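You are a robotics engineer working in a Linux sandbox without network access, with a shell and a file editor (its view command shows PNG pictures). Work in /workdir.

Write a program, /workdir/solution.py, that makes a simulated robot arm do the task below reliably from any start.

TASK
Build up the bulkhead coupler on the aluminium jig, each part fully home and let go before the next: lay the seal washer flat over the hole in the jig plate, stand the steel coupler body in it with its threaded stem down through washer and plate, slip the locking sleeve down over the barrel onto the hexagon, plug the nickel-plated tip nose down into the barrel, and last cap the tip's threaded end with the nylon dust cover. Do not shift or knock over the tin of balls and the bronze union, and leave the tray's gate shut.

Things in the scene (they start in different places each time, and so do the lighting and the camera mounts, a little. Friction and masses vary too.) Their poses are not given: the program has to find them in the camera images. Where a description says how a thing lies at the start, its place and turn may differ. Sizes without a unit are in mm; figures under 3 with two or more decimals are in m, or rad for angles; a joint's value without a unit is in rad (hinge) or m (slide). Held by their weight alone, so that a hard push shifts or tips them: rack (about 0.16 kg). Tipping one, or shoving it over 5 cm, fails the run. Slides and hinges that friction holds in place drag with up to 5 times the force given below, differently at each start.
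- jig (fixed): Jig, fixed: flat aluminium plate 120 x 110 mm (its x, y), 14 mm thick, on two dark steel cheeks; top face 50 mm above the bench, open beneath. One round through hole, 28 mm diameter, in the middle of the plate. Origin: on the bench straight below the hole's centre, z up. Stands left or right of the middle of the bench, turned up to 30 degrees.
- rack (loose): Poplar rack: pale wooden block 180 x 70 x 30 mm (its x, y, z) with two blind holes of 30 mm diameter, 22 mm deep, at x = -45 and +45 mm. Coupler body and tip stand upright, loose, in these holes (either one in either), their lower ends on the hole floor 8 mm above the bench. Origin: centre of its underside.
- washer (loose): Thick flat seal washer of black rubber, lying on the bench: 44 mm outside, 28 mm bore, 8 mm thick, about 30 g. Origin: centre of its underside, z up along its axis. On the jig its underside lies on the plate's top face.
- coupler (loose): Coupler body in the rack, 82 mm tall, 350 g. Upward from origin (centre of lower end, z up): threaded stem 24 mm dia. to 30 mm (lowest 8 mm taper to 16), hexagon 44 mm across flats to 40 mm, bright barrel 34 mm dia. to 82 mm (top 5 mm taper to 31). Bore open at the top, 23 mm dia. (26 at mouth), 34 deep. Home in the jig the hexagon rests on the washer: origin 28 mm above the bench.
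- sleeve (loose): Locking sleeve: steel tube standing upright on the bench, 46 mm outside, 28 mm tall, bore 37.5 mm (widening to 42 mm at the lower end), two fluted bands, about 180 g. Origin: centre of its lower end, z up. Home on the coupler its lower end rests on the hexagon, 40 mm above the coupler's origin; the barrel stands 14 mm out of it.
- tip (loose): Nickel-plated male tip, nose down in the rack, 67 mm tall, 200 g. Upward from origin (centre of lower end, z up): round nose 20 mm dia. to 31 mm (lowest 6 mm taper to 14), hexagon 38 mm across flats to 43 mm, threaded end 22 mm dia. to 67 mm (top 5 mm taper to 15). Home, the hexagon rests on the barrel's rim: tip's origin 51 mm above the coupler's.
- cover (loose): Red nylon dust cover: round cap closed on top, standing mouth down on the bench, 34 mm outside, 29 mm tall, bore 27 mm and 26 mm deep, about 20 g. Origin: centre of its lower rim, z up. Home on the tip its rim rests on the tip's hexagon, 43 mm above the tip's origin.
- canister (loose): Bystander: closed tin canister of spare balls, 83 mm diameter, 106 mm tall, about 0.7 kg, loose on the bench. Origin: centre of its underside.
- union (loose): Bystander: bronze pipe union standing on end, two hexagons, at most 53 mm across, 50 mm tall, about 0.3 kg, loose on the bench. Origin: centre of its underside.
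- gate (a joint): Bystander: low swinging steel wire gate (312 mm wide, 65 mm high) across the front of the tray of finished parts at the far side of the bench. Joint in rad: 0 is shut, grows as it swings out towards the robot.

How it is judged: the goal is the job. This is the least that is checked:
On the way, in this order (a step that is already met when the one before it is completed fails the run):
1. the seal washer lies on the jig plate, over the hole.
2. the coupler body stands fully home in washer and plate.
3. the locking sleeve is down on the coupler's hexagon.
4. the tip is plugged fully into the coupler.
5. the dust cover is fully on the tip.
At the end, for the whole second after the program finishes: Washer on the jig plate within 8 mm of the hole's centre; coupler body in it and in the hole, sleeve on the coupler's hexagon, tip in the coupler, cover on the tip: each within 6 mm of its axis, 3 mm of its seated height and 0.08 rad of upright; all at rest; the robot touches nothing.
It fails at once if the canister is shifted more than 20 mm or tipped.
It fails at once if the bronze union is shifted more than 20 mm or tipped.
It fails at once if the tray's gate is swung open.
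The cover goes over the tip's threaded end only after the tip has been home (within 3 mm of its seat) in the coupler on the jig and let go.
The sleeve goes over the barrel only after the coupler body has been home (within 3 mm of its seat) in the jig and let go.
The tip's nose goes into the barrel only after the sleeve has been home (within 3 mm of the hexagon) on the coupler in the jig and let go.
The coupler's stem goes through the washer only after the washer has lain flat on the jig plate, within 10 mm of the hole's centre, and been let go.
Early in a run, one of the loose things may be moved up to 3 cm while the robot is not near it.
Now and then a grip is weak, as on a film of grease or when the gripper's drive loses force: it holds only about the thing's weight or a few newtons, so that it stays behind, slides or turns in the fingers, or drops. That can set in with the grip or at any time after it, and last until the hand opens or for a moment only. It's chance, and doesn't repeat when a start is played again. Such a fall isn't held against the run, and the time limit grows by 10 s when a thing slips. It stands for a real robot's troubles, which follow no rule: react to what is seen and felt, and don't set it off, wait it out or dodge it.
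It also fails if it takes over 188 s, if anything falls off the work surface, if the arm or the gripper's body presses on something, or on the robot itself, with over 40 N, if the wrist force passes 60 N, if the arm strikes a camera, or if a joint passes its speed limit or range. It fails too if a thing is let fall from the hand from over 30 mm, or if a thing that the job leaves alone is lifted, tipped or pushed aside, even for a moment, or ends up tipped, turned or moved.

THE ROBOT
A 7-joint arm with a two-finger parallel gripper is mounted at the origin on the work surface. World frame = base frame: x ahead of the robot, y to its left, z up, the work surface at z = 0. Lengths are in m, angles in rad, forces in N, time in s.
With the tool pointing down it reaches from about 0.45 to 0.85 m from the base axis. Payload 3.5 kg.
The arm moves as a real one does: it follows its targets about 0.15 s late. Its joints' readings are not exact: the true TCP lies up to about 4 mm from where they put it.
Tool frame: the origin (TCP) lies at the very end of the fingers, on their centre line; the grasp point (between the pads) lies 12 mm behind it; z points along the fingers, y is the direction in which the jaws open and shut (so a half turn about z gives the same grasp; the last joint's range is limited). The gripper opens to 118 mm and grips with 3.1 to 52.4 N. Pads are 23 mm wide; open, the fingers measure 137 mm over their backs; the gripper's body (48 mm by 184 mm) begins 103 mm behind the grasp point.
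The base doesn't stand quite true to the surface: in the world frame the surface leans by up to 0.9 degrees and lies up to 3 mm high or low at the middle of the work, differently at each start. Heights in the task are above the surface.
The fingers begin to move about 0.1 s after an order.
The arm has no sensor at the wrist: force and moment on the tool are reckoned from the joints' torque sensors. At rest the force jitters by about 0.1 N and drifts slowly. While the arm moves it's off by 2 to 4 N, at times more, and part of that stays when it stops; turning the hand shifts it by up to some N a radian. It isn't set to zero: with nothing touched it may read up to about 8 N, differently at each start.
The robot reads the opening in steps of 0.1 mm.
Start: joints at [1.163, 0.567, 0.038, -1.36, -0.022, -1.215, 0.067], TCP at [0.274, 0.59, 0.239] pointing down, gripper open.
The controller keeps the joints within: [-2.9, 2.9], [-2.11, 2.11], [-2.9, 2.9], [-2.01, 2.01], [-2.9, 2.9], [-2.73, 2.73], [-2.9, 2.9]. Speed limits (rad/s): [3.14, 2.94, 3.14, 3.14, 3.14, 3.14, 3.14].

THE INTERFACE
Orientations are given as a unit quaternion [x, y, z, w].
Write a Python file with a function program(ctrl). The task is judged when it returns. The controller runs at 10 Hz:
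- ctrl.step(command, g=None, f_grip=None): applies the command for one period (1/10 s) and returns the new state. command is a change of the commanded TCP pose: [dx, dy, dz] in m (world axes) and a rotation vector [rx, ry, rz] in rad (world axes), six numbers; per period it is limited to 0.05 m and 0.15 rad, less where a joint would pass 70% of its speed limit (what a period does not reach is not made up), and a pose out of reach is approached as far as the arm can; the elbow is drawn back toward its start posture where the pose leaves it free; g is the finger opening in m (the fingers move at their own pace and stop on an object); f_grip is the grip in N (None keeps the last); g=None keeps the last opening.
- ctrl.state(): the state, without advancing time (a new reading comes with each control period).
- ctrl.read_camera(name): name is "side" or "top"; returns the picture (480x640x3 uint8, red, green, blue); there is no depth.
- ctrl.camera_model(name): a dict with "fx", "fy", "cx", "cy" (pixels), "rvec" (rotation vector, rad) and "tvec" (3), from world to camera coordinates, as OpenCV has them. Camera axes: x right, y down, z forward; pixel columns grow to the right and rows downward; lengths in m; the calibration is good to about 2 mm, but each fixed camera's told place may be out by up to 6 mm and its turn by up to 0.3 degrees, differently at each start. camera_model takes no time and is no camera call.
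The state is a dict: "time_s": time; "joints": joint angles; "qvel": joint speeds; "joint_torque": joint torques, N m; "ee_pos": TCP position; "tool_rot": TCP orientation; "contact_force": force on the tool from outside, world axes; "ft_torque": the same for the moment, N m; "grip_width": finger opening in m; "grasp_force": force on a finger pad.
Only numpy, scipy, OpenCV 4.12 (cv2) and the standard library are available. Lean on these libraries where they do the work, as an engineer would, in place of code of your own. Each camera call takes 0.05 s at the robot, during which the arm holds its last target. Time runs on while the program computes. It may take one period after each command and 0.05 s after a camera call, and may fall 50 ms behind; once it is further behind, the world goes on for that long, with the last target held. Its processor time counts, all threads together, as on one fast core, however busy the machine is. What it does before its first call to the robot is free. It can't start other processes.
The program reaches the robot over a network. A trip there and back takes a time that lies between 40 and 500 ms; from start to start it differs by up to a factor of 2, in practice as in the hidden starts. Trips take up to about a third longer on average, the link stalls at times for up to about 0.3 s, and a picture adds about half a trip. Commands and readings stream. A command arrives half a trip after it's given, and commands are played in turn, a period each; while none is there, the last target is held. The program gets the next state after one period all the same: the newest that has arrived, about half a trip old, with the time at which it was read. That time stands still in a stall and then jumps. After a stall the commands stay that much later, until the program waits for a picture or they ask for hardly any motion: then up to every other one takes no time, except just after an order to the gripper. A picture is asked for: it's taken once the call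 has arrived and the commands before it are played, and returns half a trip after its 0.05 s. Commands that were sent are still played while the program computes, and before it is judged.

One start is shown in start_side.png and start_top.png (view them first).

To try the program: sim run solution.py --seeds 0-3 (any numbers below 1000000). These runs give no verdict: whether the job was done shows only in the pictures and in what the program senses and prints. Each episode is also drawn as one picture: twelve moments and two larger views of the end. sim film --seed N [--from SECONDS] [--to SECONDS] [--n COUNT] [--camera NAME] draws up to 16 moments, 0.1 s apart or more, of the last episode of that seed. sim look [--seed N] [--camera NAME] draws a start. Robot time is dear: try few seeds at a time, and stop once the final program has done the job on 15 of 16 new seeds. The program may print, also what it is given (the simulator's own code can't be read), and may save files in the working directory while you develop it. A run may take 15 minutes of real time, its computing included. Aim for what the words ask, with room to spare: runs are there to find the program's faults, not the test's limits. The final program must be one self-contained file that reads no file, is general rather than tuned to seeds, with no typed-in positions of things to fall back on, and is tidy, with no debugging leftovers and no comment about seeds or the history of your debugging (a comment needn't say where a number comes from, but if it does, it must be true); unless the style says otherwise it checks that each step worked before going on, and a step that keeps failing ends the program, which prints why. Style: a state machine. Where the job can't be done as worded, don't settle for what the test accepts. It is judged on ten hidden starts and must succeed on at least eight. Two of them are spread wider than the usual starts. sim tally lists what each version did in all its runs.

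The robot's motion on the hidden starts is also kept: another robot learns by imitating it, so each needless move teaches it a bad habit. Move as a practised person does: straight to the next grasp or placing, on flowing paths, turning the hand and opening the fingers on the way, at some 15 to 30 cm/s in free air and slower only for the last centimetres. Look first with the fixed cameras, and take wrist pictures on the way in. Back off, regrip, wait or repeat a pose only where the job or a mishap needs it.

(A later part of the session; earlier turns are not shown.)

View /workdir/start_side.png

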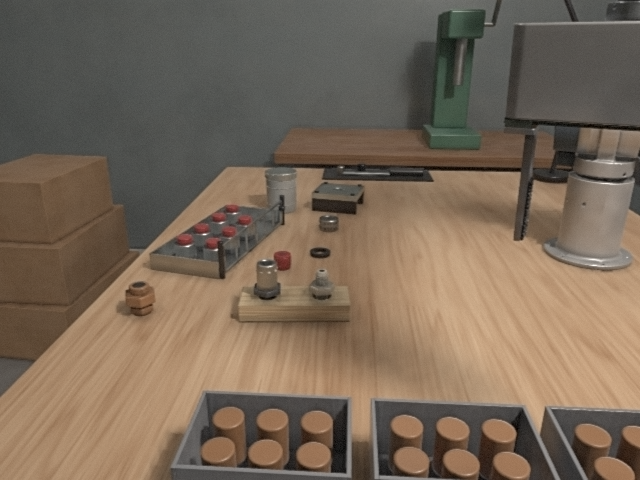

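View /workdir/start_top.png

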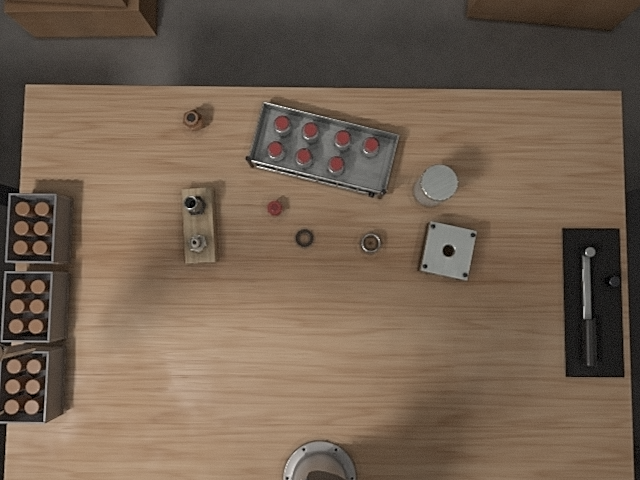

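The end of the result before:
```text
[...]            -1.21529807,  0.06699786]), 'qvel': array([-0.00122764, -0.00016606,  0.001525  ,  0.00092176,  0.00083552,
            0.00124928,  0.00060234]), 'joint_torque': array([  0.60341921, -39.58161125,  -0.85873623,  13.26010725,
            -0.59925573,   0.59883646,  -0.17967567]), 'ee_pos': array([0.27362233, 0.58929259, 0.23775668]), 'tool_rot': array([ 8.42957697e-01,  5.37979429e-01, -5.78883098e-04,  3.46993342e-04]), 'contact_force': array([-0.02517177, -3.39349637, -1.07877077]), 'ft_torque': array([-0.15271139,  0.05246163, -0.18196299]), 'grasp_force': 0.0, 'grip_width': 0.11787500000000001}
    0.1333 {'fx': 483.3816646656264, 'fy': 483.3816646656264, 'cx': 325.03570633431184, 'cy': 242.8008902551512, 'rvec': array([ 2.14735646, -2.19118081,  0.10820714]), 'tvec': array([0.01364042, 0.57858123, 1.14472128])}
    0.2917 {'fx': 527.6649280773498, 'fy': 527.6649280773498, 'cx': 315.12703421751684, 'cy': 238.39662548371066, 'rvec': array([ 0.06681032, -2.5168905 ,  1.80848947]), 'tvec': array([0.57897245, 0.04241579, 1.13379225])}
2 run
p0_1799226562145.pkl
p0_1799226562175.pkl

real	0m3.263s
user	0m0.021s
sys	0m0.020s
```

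```bash
cd /workdir; python3 -c "
import cv2,numpy as np,pickle,glob
for f in sorted(glob.glob('data/p0*')):
    d=pickle.load(open(f,'rb'))
    for c in ('top','side'):
        m=d[c+'_m'];R=cv2.Rodrigues(m['rvec'])[0];print(c,-R.T@m['tvec'],R[2])
im=[cv2.imread(f'looks/top_{s}.png') for s in (0,3)]
cv2.imwrite('z.png',np.vstack([cv2.resize(i[170:330,190:500],None,fx=5,fy=5,interpolation=cv2.INTER_CUBIC) for i in im]))
im=[cv2.imread(f'looks/side_{s}.png') for s in (0,1)]
cv2.imwrite('z2.png',np.vstack([cv2.resize(i[170:350,190:450],None,fx=5,fy=5,interpolation=cv2.INTER_CUBIC) for i in im]))
"; ls pics | tail -4
```

View /workdir/z.png

View /workdir/z2.png

```text
top [ 0.46383515 -0.01928368  1.17721064] [ 0.10309104  0.00550717 -0.99465668]
side [0.50707175 1.07536623 0.40410265] [ 0.06702705 -0.94576382 -0.31786501]
top [0.46088993 0.00210162 1.19704017] [ 1.00395433e-01 -1.29062981e-04 -9.94947607e-01]
side [0.51158855 1.09336598 0.40659693] [ 0.05891653 -0.94600797 -0.31874404]
look_6.png
look_7.png
look_8.png
look_9.png
```

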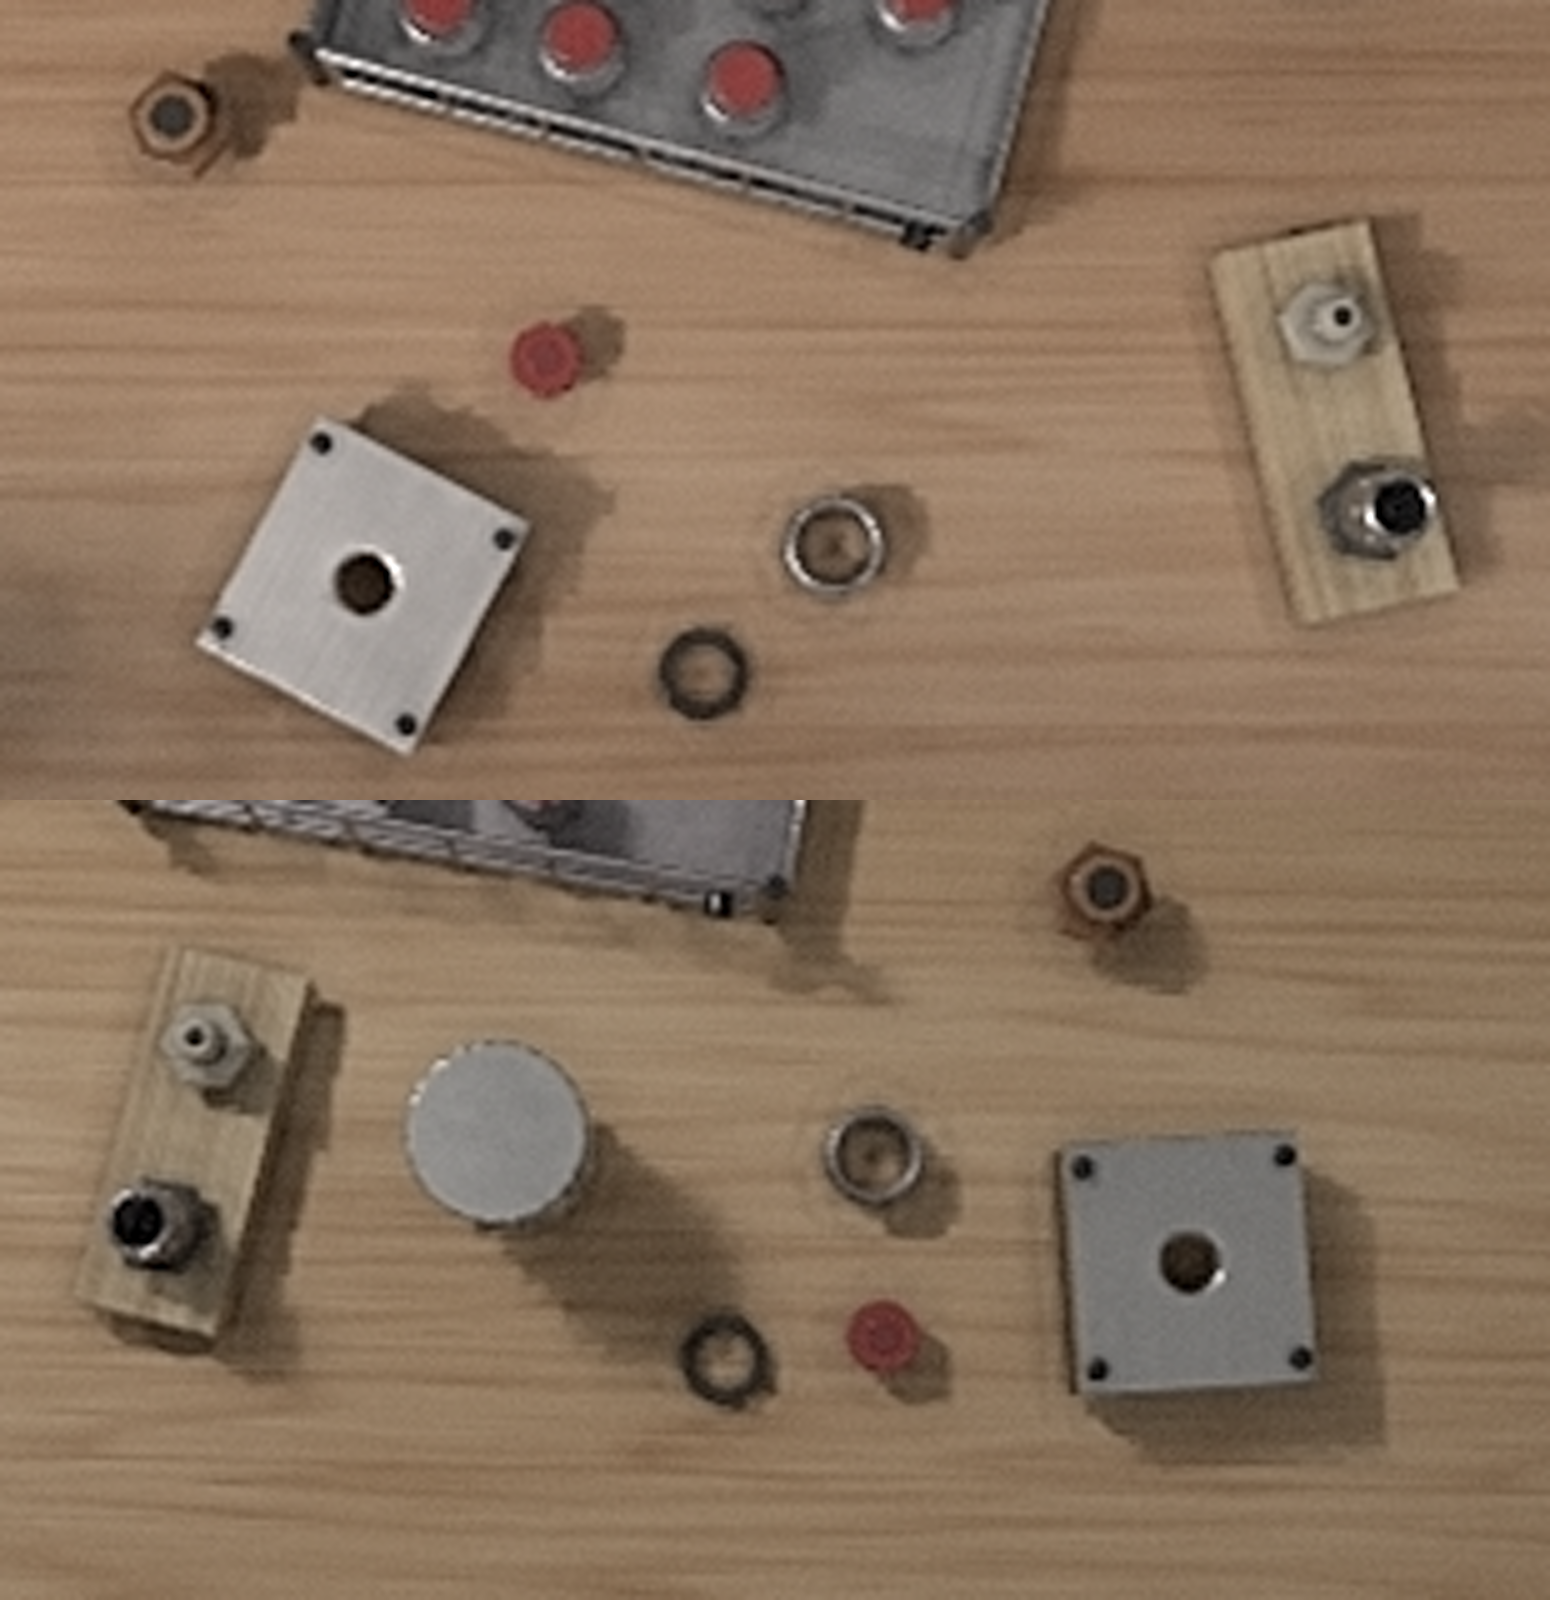

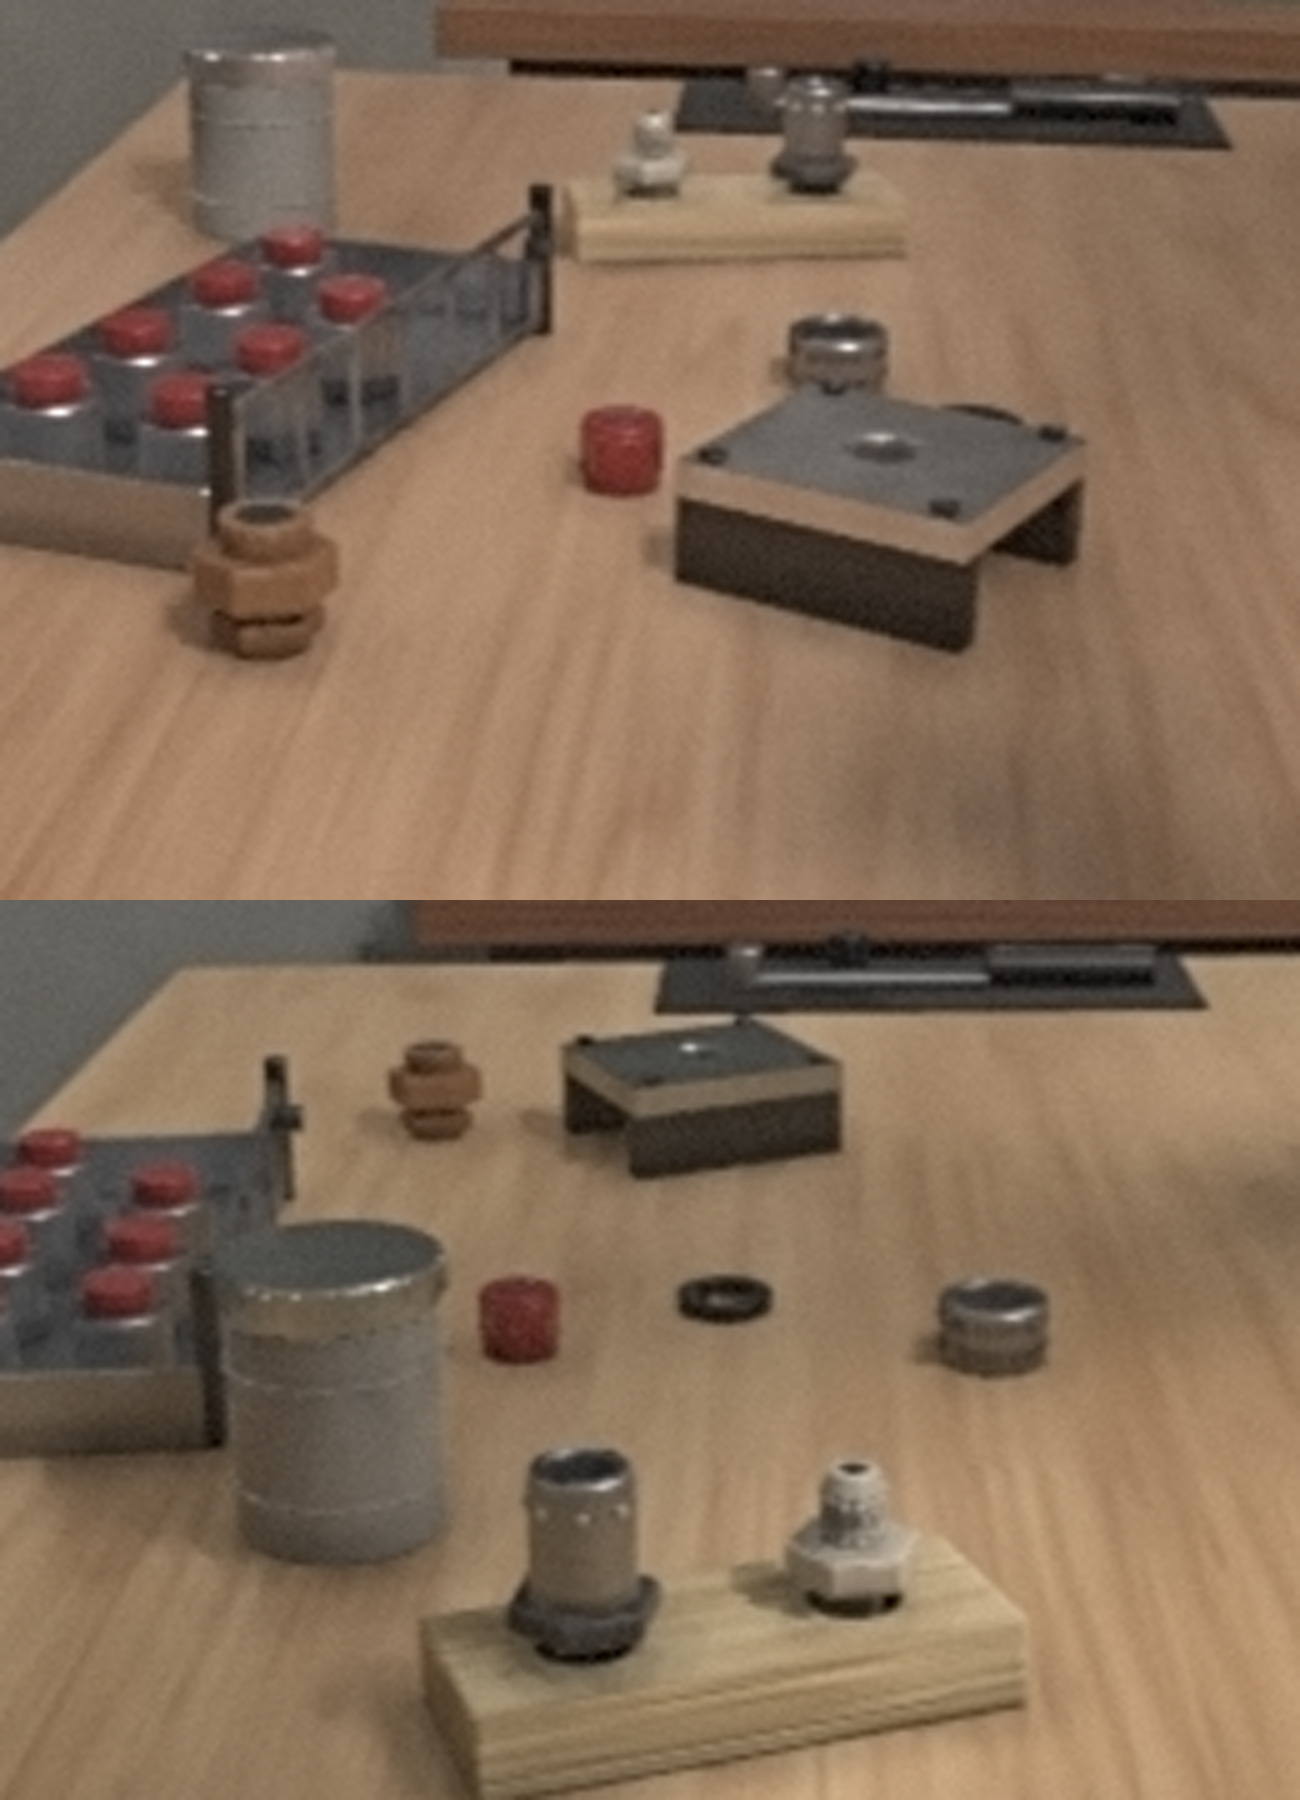

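```bash
cd /workdir; cat > probe1.py <<'E'
import numpy as np, pickle, os, time
from scipy.spatial.transform import Rotation as Rot
def program(ctrl):
    log=[];pics=[]
    s=ctrl.state(); P=s['ee_pos'].copy(); Rm=Rot.from_quat(s['tool_rot'])
    C=dict(P=P,R=Rm,g=0.118)
    def Rz(y): return Rot.from_euler('z',y)*Rot.from_euler('x',np.pi)
    def step(p,R,g=None,f=None):
        s=ctrl.step(np.r_[p-C['P'],(R*C['R'].inv()).as_rotvec()],g,f); C['P']=p;C['R']=R
        if g is not None:C['g']=g
        log.append(dict(s,cmd=p.copy(),g=C['g'])); return s
    def move(p,yaw,g=None,v=0.25):
        p=np.array(p);p0=C['P'];R0=C['R'];rv=(Rz(yaw)*R0.inv()).as_rotvec()
        n=int(max(np.linalg.norm(p-p0)/v,np.linalg.norm(rv)/0.9,0.3)*15)
        for i in range(1,n+1):
            u=i/n;u=u*u*(3-2*u); step(p0+u*(p-p0),Rot.from_rotvec(rv*u)*R0,g)
    def hold(n,g=None):
        for i in range(n): step(C['P'],C['R'],g)
    def snap():
        hold(3)
        d={c:ctrl.read_camera(c) for c in('top','side')}; d['s']=ctrl.state(); hold(1); d['s2']=log[-1];pics.append(d)
    snap()
    move([0.46,-0.03,0.06],0,0.07);snap()
    move([0.46,-0.03,0.06],np.pi/2);snap()
    move([0.55,-0.33,0.14],np.pi/2);snap()
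    move([0.55,-0.33,0.14],0);snap()
    move([0.72,-0.25,0.14],0);snap()
    move([0.49,0.13,0.12],0);snap()
    move([0.55,0.32,0.1],np.pi/2);snap()
    move([0.55,0.32,0.012],np.pi/2);hold(6)
    f0=log[-1]['contact_force'][2]
    for i in range(60):
        s=step(C['P']-[0,0,0.0005],C['R'])
        if s['contact_force'][2]-f0>12:break
    hold(6);snap()
    move([0.55,0.32,0.05],np.pi/2,v=0.1);hold(12,0.02);hold(10,0.08)
    pickle.dump(dict(log=log,pics=pics,m={c:ctrl.camera_model(c) for c in('top','side')}),open('/workdir/data/p1.pkl','wb'))
E
sim run probe1.py --seeds 0; python3 -c "
import pickle,numpy as np,cv2
np.set_printoptions(precision=4,suppress=True,linewidth=200)
d=pickle.load(open('data/p1.pkl','rb'))
for i,l in enumerate(d['log']):
  if i<55 or i>len(d['log'])-95: print(i,round(l['time_s'],2),l['cmd'],((l['ee_pos']-l['cmd'])*1000).round(1),l['contact_force'].round(1),l['g'],round(l['grip_width'],4))
for c in('top','side'):
  im=[p[c][:,:,::-1] for p in d['pics']]
  cv2.imwrite(f'm_{c}.png',np.vstack([np.hstack(im[i*3:i*3+3]) for i in range(3)]))
"
```

View /workdir/m_top.png

View /workdir/m_side.png

```text
seed 0: ran (33.29 s)
  peaks (forces smoothed over 0.04 s; joint_speed as a share of its limit): {'wrist_N': 29.87, 'joint_speed': 0.26}
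seed 0 drawn, picture: /workdir/pics/film_3_0.png
1 run
0 0.05 [0.2736 0.5893 0.2378] [0. 0. 0.] [ 2.   2.5 -4.1] 0.118 0.1179
1 0.14 [0.2736 0.5893 0.2378] [0. 0. 0.] [ 2.2  2.6 -4. ] 0.118 0.1179
2 0.25 [0.2736 0.5893 0.2378] [ 0. -0. -0.] [ 1.9  2.3 -4. ] 0.118 0.1179
3 0.81 [0.2736 0.5893 0.2378] [0.  0.  0.7] [ 2.1  2.1 -4.3] 0.118 0.1179
4 0.91 [0.274  0.5881 0.2374] [-0.3  1.2  1.1] [ 2.1  2.2 -4.3] 0.07 0.1179
5 0.99 [0.275  0.5848 0.2365] [-1.3  4.5  2. ] [ 2.1  2.3 -4.3] 0.07 0.1179
6 1.1 [0.2766 0.5794 0.2349] [-3.  10.   3.7] [ 2.1  2.3 -4.6] 0.07 0.1086
7 1.18 [0.2789 0.5719 0.2328] [-5.2 17.5  6.9] [ 2.3  2.4 -4. ] 0.07 0.091
8 1.3 [0.2816 0.5627 0.2301] [-7.6 22.8  8. ] [ 1.6  2.7 -3.3] 0.07 0.0723
9 1.41 [0.285  0.5517 0.227 ] [-8.5 25.9  8.5] [ 2.   4.3 -4.5] 0.07 0.0703
10 1.5 [0.2888 0.539  0.2233] [-9.4 30.4  9.6] [ 2.   4.1 -4.4] 0.07 0.07
11 1.61 [0.293  0.5249 0.2193] [-9.9 33.3 10.4] [ 2.2  4.  -4.5] 0.07 0.07
12 1.7 [0.2977 0.5093 0.2148] [-11.1  37.9  11.7] [ 1.9  3.6 -4.8] 0.07 0.07
13 1.81 [0.3028 0.4925 0.21  ] [-11.7  40.3  12.5] [ 3.   3.3 -5. ] 0.07 0.07
14 1.91 [0.3082 0.4745 0.2048] [-12.7  43.6  13.5] [ 3.2  3.1 -5.1] 0.07 0.07
15 2.01 [0.3139 0.4555 0.1994] [-13.5  46.6  14.4] [ 2.9  3.9 -5.1] 0.07 0.07
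16 2.11 [0.3199 0.4356 0.1936] [-14.4  49.5  15.3] [ 2.6  3.4 -5.7] 0.07 0.07
17 2.21 [0.3261 0.4148 0.1877] [-15.4  53.   16.3] [ 1.8  4.1 -4.7] 0.07 0.07
18 2.29 [0.3326 0.3933 0.1815] [-17.1  58.7  17.9] [ 2.2  4.  -4.4] 0.07 0.07
19 2.41 [0.3392 0.3713 0.1752] [-16.7  57.3  17.5] [ 3.4  2.6 -5.5] 0.07 0.07
20 2.49 [0.346  0.3488 0.1687] [-18.2  62.5  19. ] [ 4.   1.7 -5.9] 0.07 0.07
21 2.61 [0.3529 0.3259 0.1622] [-17.5  60.2  18.4] [ 5.2  2.  -4.6] 0.07 0.07
22 2.71 [0.3598 0.3028 0.1555] [-17.7  61.1  18.7] [ 4.6  1.9 -5.4] 0.07 0.07
23 2.81 [0.3668 0.2796 0.1489] [-17.9  61.7  18.9] [ 4.7  1.4 -4.9] 0.07 0.07
24 2.91 [0.3738 0.2564 0.1422] [-18.   62.1  18.9] [ 6.1  1.  -4.4] 0.07 0.07
25 2.99 [0.3807 0.2334 0.1356] [-19.1  65.8  20. ] [ 5.5  1.8 -5. ] 0.07 0.07
26 3.11 [0.3876 0.2105 0.129 ] [-17.5  61.7  19.9] [ 7.   1.7 -5.1] 0.07 0.07
27 3.21 [0.3944 0.188  0.1226] [-16.9  61.2  20.7] [ 6.   0.1 -4.6] 0.07 0.07
28 3.31 [0.401  0.1659 0.1162] [-16.8  60.2  20. ] [ 6.2  0.2 -5. ] 0.07 0.07
29 3.41 [0.4075 0.1445 0.1101] [-16.6  58.9  19.5] [ 5.1  0.3 -4.5] 0.07 0.07
30 3.51 [0.4137 0.1237 0.1041] [-16.2  57.2  18.9] [ 6.2  1.1 -4.4] 0.07 0.07
31 3.58 [0.4197 0.1038 0.0984] [-17.3  60.7  19.8] [ 6.5  0.1 -4.6] 0.07 0.07
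32 3.7 [0.4255 0.0847 0.0929] [-15.5  54.8  18. ] [ 6.9 -0.4 -4.8] 0.07 0.07
33 3.8 [0.4309 0.0668 0.0878] [-14.8  52.2  17.3] [ 7.2 -1.6 -4.3] 0.07 0.07
34 3.9 [0.4359 0.0499 0.0829] [-14.3  49.1  16.4] [ 7.5 -1.6 -4.7] 0.07 0.07
35 4.01 [0.4406 0.0344 0.0785] [-13.8  44.1  14.8] [ 7.3 -0.5 -4.2] 0.07 0.07
36 4.11 [0.4449 0.0203 0.0744] [-14.5  39.7  13.5] [ 8.1 -1.4 -4.2] 0.07 0.07
37 4.21 [0.4487 0.0076 0.0708] [-15.9  34.5  12. ] [ 8.2 -1.4 -5. ] 0.07 0.07
38 4.3 [ 0.452  -0.0034  0.0676] [-15.3  30.5  11.5] [ 8.9 -2.4 -5.6] 0.07 0.07
39 4.39 [ 0.4548 -0.0127  0.065 ] [-14.4  26.1  10.9] [ 7.1 -2.7 -5.7] 0.07 0.07
40 4.51 [ 0.457  -0.0201  0.0628] [-12.5  19.    9.1] [ 7.9 -3.6 -4.2] 0.07 0.07
41 4.6 [ 0.4586 -0.0255  0.0613] [-9.9 16.2  7.7] [ 7.9 -3.  -4.1] 0.07 0.07
42 4.7 [ 0.4597 -0.0289  0.0603] [-6.6 12.6  5.6] [ 7.4 -2.7 -4. ] 0.07 0.07
43 4.8 [ 0.46 -0.03  0.06] [-4.   7.8  3.6] [ 7.5 -3.1 -4.9] 0.07 0.07
44 4.91 [ 0.46 -0.03  0.06] [-1.8  3.2  1.9] [ 7.9 -3.3 -5. ] 0.07 0.07
45 5.01 [ 0.46 -0.03  0.06] [-0.7  0.9  1.1] [ 7.4 -3.2 -5.3] 0.07 0.07
46 5.1 [ 0.46 -0.03  0.06] [-0.2  0.3  0.9] [ 7.4 -3.3 -5. ] 0.07 0.07
47 5.66 [ 0.46 -0.03  0.06] [0.2 0.4 0.8] [ 7.5 -3.4 -4.9] 0.07 0.07
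48 5.76 [ 0.46 -0.03  0.06] [0.2 0.5 0.7] [ 7.4 -3.5 -4.9] 0.07 0.07
49 5.87 [ 0.46 -0.03  0.06] [0.2 0.2 0.7] [ 7.4 -3.3 -4.6] 0.07 0.07
50 5.95 [ 0.46 -0.03  0.06] [0.2 0.2 0.6] [ 7.7 -3.6 -4.9] 0.07 0.07
51 6.07 [ 0.46 -0.03  0.06] [0.8 0.8 0.1] [ 7.6 -3.  -4.7] 0.07 0.07
52 6.15 [ 0.46 -0.03  0.06] [ 1.   0.8 -0.5] [ 7.8 -2.7 -5. ] 0.07 0.07
53 6.27 [ 0.46 -0.03  0.06] [ 2.   0.4 -0.7] [ 7.7 -3.1 -5.7] 0.07 0.07
54 6.37 [ 0.46 -0.03  0.06] [3.9 0.5 0.2] [ 8.1 -2.1 -4.9] 0.07 0.07
176 20.96 [0.4903 0.1308 0.1199] [-0.1 -0.7  0.7] [ 9.  -3.8 -4.5] 0.07 0.07
177 21.04 [0.491  0.1332 0.1197] [-0.8 -3.   1. ] [ 8.8 -3.8 -4.5] 0.07 0.07
178 21.14 [0.4922 0.137  0.1193] [-2.  -6.8  1.4] [ 8.7 -3.7 -4.4] 0.07 0.07
179 21.25 [0.4938 0.1421 0.1187] [ -3.7 -11.9   1.9] [ 8.8 -3.7 -4.3] 0.07 0.07
180 21.35 [0.4958 0.1484 0.1181] [ -5.8 -15.9   2.3] [ 8.2 -3.8 -3.6] 0.07 0.07
181 21.46 [0.4981 0.1557 0.1173] [ -7.3 -17.2   2.8] [ 7.4 -2.  -5.4] 0.07 0.07
182 21.54 [0.5007 0.1639 0.1164] [ -6.8 -19.3   4.4] [ 7.8 -2.4 -4.9] 0.07 0.07
183 21.66 [0.5035 0.1729 0.1155] [ -6.2 -19.4   4.4] [ 7.9 -1.6 -5.9] 0.07 0.07
184 21.76 [0.5066 0.1825 0.1145] [ -7.3 -20.9   4.5] [ 8.1 -0.7 -4.5] 0.07 0.07
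185 21.86 [0.5098 0.1927 0.1134] [ -8.  -22.    4.7] [ 7.3 -2.1 -4.1] 0.07 0.07
186 21.95 [0.5131 0.2032 0.1123] [ -8.9 -23.6   4.9] [ 6.3 -0.8 -4.4] 0.07 0.07
187 22.05 [0.5165 0.2141 0.1112] [ -9.3 -24.7   5.1] [ 5.5 -0.1 -3.7] 0.07 0.07
188 22.15 [0.52  0.225 0.11 ] [ -9.6 -25.3   5.2] [ 5.7  0.2 -4.9] 0.07 0.07
189 22.15 [0.5235 0.2359 0.1088] [-13.  -36.3   6.3] [ 5.7  0.2 -4.9] 0.07 0.07
190 22.35 [0.5269 0.2468 0.1077] [ -9.9 -25.7   5.2] [ 4.9  2.1 -4.3] 0.07 0.07
191 22.45 [0.5302 0.2573 0.1066] [-11.9 -29.9   5.3] [ 4.7  2.7 -4.2] 0.07 0.07
192 22.55 [0.5334 0.2675 0.1055] [-13.2 -37.8   6.1] [ 4.   0.7 -5. ] 0.07 0.07
193 22.66 [0.5365 0.2771 0.1045] [-12.7 -38.2   6.2] [ 3.1  0.9 -4.7] 0.07 0.07
194 22.75 [0.5393 0.2861 0.1036] [-12.7 -37.5   6. ] [ 3.4  2.3 -5.3] 0.07 0.07
195 22.86 [0.5419 0.2943 0.1027] [-11.7 -34.7   5.6] [ 2.2  3.3 -4.4] 0.07 0.07
196 22.95 [0.5442 0.3016 0.1019] [-10.9 -33.2   5.3] [ 1.3  2.4 -4.1] 0.07 0.07
197 23.04 [0.5462 0.3079 0.1013] [ -9.8 -31.3   5.1] [ 0.4  0.9 -4. ] 0.07 0.07
198 23.16 [0.5478 0.313  0.1007] [ -7.5 -27.    4.5] [-0.4  2.5 -4.9] 0.07 0.07
199 23.26 [0.549  0.3168 0.1003] [ -5.6 -23.8   4. ] [-1.6  3.2 -4.2] 0.07 0.07
200 23.34 [0.5497 0.3192 0.1001] [ -4.3 -20.4   3.6] [-0.7  3.  -4.8] 0.07 0.07
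201 23.45 [0.55 0.32 0.1 ] [ -2.4 -14.4   3. ] [-2.   3.  -4.4] 0.07 0.07
202 23.54 [0.55 0.32 0.1 ] [-0.9 -9.7  2.4] [-1.5  2.7 -4.1] 0.07 0.07
203 23.66 [0.55 0.32 0.1 ] [ 0.3 -5.   1.9] [-2.3  0.8 -4.6] 0.07 0.07
204 23.76 [0.55 0.32 0.1 ] [ 0.2 -0.8  1.4] [-2.2  1.4 -4.5] 0.07 0.07
205 24.56 [0.55 0.32 0.1 ] [0.2 0.3 0.8] [-2.   2.  -5.4] 0.07 0.07
206 24.66 [0.55   0.32   0.0908] [0.2 0.2 9.9] [-1.9  2.1 -5.3] 0.07 0.07
207 24.73 [0.55  0.32  0.069] [ 0.2  0.1 31.7] [-2.4  2.1 -4.7] 0.07 0.07
208 24.85 [0.55  0.32  0.043] [ 0.2 -0.4 53.5] [-2.8  1.6 -3.9] 0.07 0.07
209 24.95 [0.55   0.32   0.0212] [ 4.1  2.2 62.3] [-2.1  2.7 -3.4] 0.07 0.07
210 25.06 [0.55  0.32  0.012] [ 3.5  2.2 46.5] [-2.3  2.2 -4.2] 0.07 0.07
211 25.14 [0.55  0.32  0.012] [ 2.7  2.  26.6] [-1.9  2.7 -5. ] 0.07 0.07
212 25.26 [0.55  0.32  0.012] [1.6 1.1 7.4] [-2.6  2.3 -5.5] 0.07 0.07
213 25.35 [0.55  0.32  0.012] [1.  0.6 2.2] [-3.   3.  -4.9] 0.07 0.07
214 25.44 [0.55  0.32  0.012] [1.2 0.8 1.9] [-2.2  3.  -4.3] 0.07 0.07
215 25.55 [0.55  0.32  0.012] [1.  0.7 1.9] [-2.4  2.6 -4. ] 0.07 0.07
216 25.65 [0.55  0.32  0.012] [0.6 0.4 2. ] [-2.   2.9 -3.7] 0.07 0.07
217 25.73 [0.55   0.32   0.0115] [-0.   0.   1.9] [-2.2  2.9 -3.3] 0.07 0.07
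218 25.86 [0.55  0.32  0.011] [-1.  -0.6  1.4] [-2.4  3.2 -3.4] 0.07 0.07
219 25.95 [0.55   0.32   0.0105] [-1.6 -0.9  1.2] [-2.   2.8 -3.1] 0.07 0.07
220 26.06 [0.55 0.32 0.01] [-2.2 -1.3  0.9] [-2.1  2.8 -2.5] 0.07 0.07
221 26.16 [0.55   0.32   0.0095] [-1.7 -1.   1.1] [-2.   2.3 -3.5] 0.07 0.07
222 26.26 [0.55  0.32  0.009] [-0.8 -0.4  1.5] [-2.4  2.4 -3.5] 0.07 0.07
223 26.36 [0.55   0.32   0.0085] [-0.4 -0.2  1.7] [-2.6  2.2 -3.8] 0.07 0.07
224 26.46 [0.55  0.32  0.008] [-0.2 -0.   1.8] [-2.9  2.1 -3.6] 0.07 0.07
225 26.55 [0.55   0.32   0.0075] [-0.   0.1  1.9] [-2.9  1.8 -3.9] 0.07 0.07
226 26.66 [0.55  0.32  0.007] [0.  0.1 2. ] [-3.1  2.1 -3.6] 0.07 0.07
227 26.74 [0.55   0.32   0.0065] [0.1 0.2 2.1] [-3.   1.9 -3.9] 0.07 0.07
228 26.86 [0.55  0.32  0.006] [0.1 0.2 2. ] [-3.1  1.5 -3.8] 0.07 0.07
229 26.92 [0.55   0.32   0.0055] [0.2 0.2 2.3] [-3.2  1.5 -2.9] 0.07 0.07
230 26.92 [0.55  0.32  0.005] [0.2 0.2 2.8] [-3.2  1.5 -2.9] 0.07 0.07
231 27.14 [0.55   0.32   0.0045] [0.2 0.2 3.1] [-8.2  0.2  9.7] 0.07 0.0699
232 27.25 [0.55   0.32   0.0045] [0.2 0.2 3.1] [-8.5  0.  11.2] 0.07 0.0699
233 27.34 [0.55   0.32   0.0045] [0.2 0.2 3.1] [-9.8 -0.1 14.9] 0.07 0.0699
234 27.45 [0.55   0.32   0.0045] [0.2 0.2 3.1] [-12.   -0.7  20.2] 0.07 0.0699
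235 27.55 [0.55   0.32   0.0045] [0.2 0.2 3. ] [-12.5  -0.8  21.4] 0.07 0.0699
236 27.65 [0.55   0.32   0.0045] [0.2 0.2 3. ] [-12.5  -1.   21.7] 0.07 0.0699
237 27.75 [0.55   0.32   0.0045] [0.2 0.2 3. ] [-12.8  -1.1  22. ] 0.07 0.0699
238 27.85 [0.55   0.32   0.0045] [0.2 0.2 3. ] [-13.2  -1.1  22.2] 0.07 0.0699
239 27.95 [0.55   0.32   0.0045] [0.2 0.2 3. ] [-13.1  -1.4  22.7] 0.07 0.0699
240 28.05 [0.55   0.32   0.0045] [0.2 0.2 3. ] [-13.5  -1.3  22.8] 0.07 0.0699
241 28.93 [0.55   0.32   0.0045] [0.2 0.2 3. ] [-14.   -1.6  23.4] 0.07 0.0699
242 29.02 [0.55   0.32   0.0079] [ 0.2  0.2 -0.4] [-14.   -1.4  23.5] 0.07 0.0699
243 29.13 [0.55   0.32   0.0163] [ 0.2  0.2 -8.8] [-12.4  -0.8  19.2] 0.07 0.0699
244 29.23 [0.55   0.32   0.0272] [  0.2   0.3 -19.7] [-11.1  -1.8   9.7] 0.07 0.0699
245 29.32 [0.55   0.32   0.0382] [  0.5   0.6 -29.6] [-2.3  1.7 -4.5] 0.07 0.0699
246 29.43 [0.55   0.32   0.0466] [ -0.3   0.2 -30.1] [-2.7  2.1 -5.9] 0.07 0.07
247 29.52 [0.55 0.32 0.05] [  0.4   0.4 -20.6] [-2.9  3.  -5.4] 0.07 0.07
248 29.62 [0.55 0.32 0.05] [ 1.   0.7 -8.9] [-2.4  3.  -5.9] 0.02 0.07
249 29.73 [0.55 0.32 0.05] [ 1.   0.7 -1.5] [-1.7  3.1 -5.3] 0.02 0.07
250 29.83 [0.55 0.32 0.05] [0.6 0.5 0.4] [-2.   3.5 -5.6] 0.02 0.059
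251 29.91 [0.55 0.32 0.05] [0.3 0.3 0.5] [-2.   3.7 -5.8] 0.02 0.043
252 30.02 [0.55 0.32 0.05] [0.2 0.2 0.7] [-2.   3.8 -5.4] 0.02 0.0229
253 30.12 [0.55 0.32 0.05] [0.2 0.3 0.8] [-1.9  3.5 -5.6] 0.02 0.0205
254 30.15 [0.55 0.32 0.05] [0.3 0.3 0.9] [-2.1  3.4 -5.4] 0.02 0.0202
255 30.33 [0.55 0.32 0.05] [0.3 0.3 1.2] [-2.1  3.5 -5.2] 0.02 0.02
256 30.43 [0.55 0.32 0.05] [0.3 0.3 1.2] [-1.8  3.7 -5.5] 0.02 0.02
257 30.53 [0.55 0.32 0.05] [0.3 0.3 1.3] [-1.8  3.5 -5.2] 0.02 0.02
258 30.63 [0.55 0.32 0.05] [0.4 0.3 1.4] [-1.9  3.3 -5.4] 0.02 0.02
259 30.73 [0.55 0.32 0.05] [0.4 0.4 1.5] [-1.8  3.4 -5.2] 0.02 0.02
260 30.83 [0.55 0.32 0.05] [0.5 0.4 1.6] [-1.6  3.6 -5.1] 0.08 0.02
261 30.93 [0.55 0.32 0.05] [0.5 0.4 1.7] [-1.9  3.4 -4.9] 0.08 0.02
262 31.02 [0.55 0.32 0.05] [0.5 0.4 1.8] [-1.7  3.3 -5.2] 0.08 0.02
263 31.12 [0.55 0.32 0.05] [0.6 0.5 2. ] [-1.8  3.3 -4.9] 0.08 0.0227
264 31.22 [0.55 0.32 0.05] [0.6 0.5 2.1] [-1.7  3.3 -5. ] 0.08 0.0397
265 31.32 [0.55 0.32 0.05] [0.5 0.4 1.6] [-1.5  3.4 -5. ] 0.08 0.0622
266 31.43 [0.55 0.32 0.05] [0.3 0.3 1. ] [-1.6  3.2 -4.9] 0.08 0.0782
267 31.52 [0.55 0.32 0.05] [0.3 0.3 0.8] [-1.6  3.3 -4.9] 0.08 0.0797
268 31.63 [0.55 0.32 0.05] [0.3 0.3 0.8] [-1.6  3.2 -4.7] 0.08 0.0799
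269 31.73 [0.55 0.32 0.05] [0.3 0.3 0.8] [-1.7  3.1 -4.8] 0.08 0.08
```

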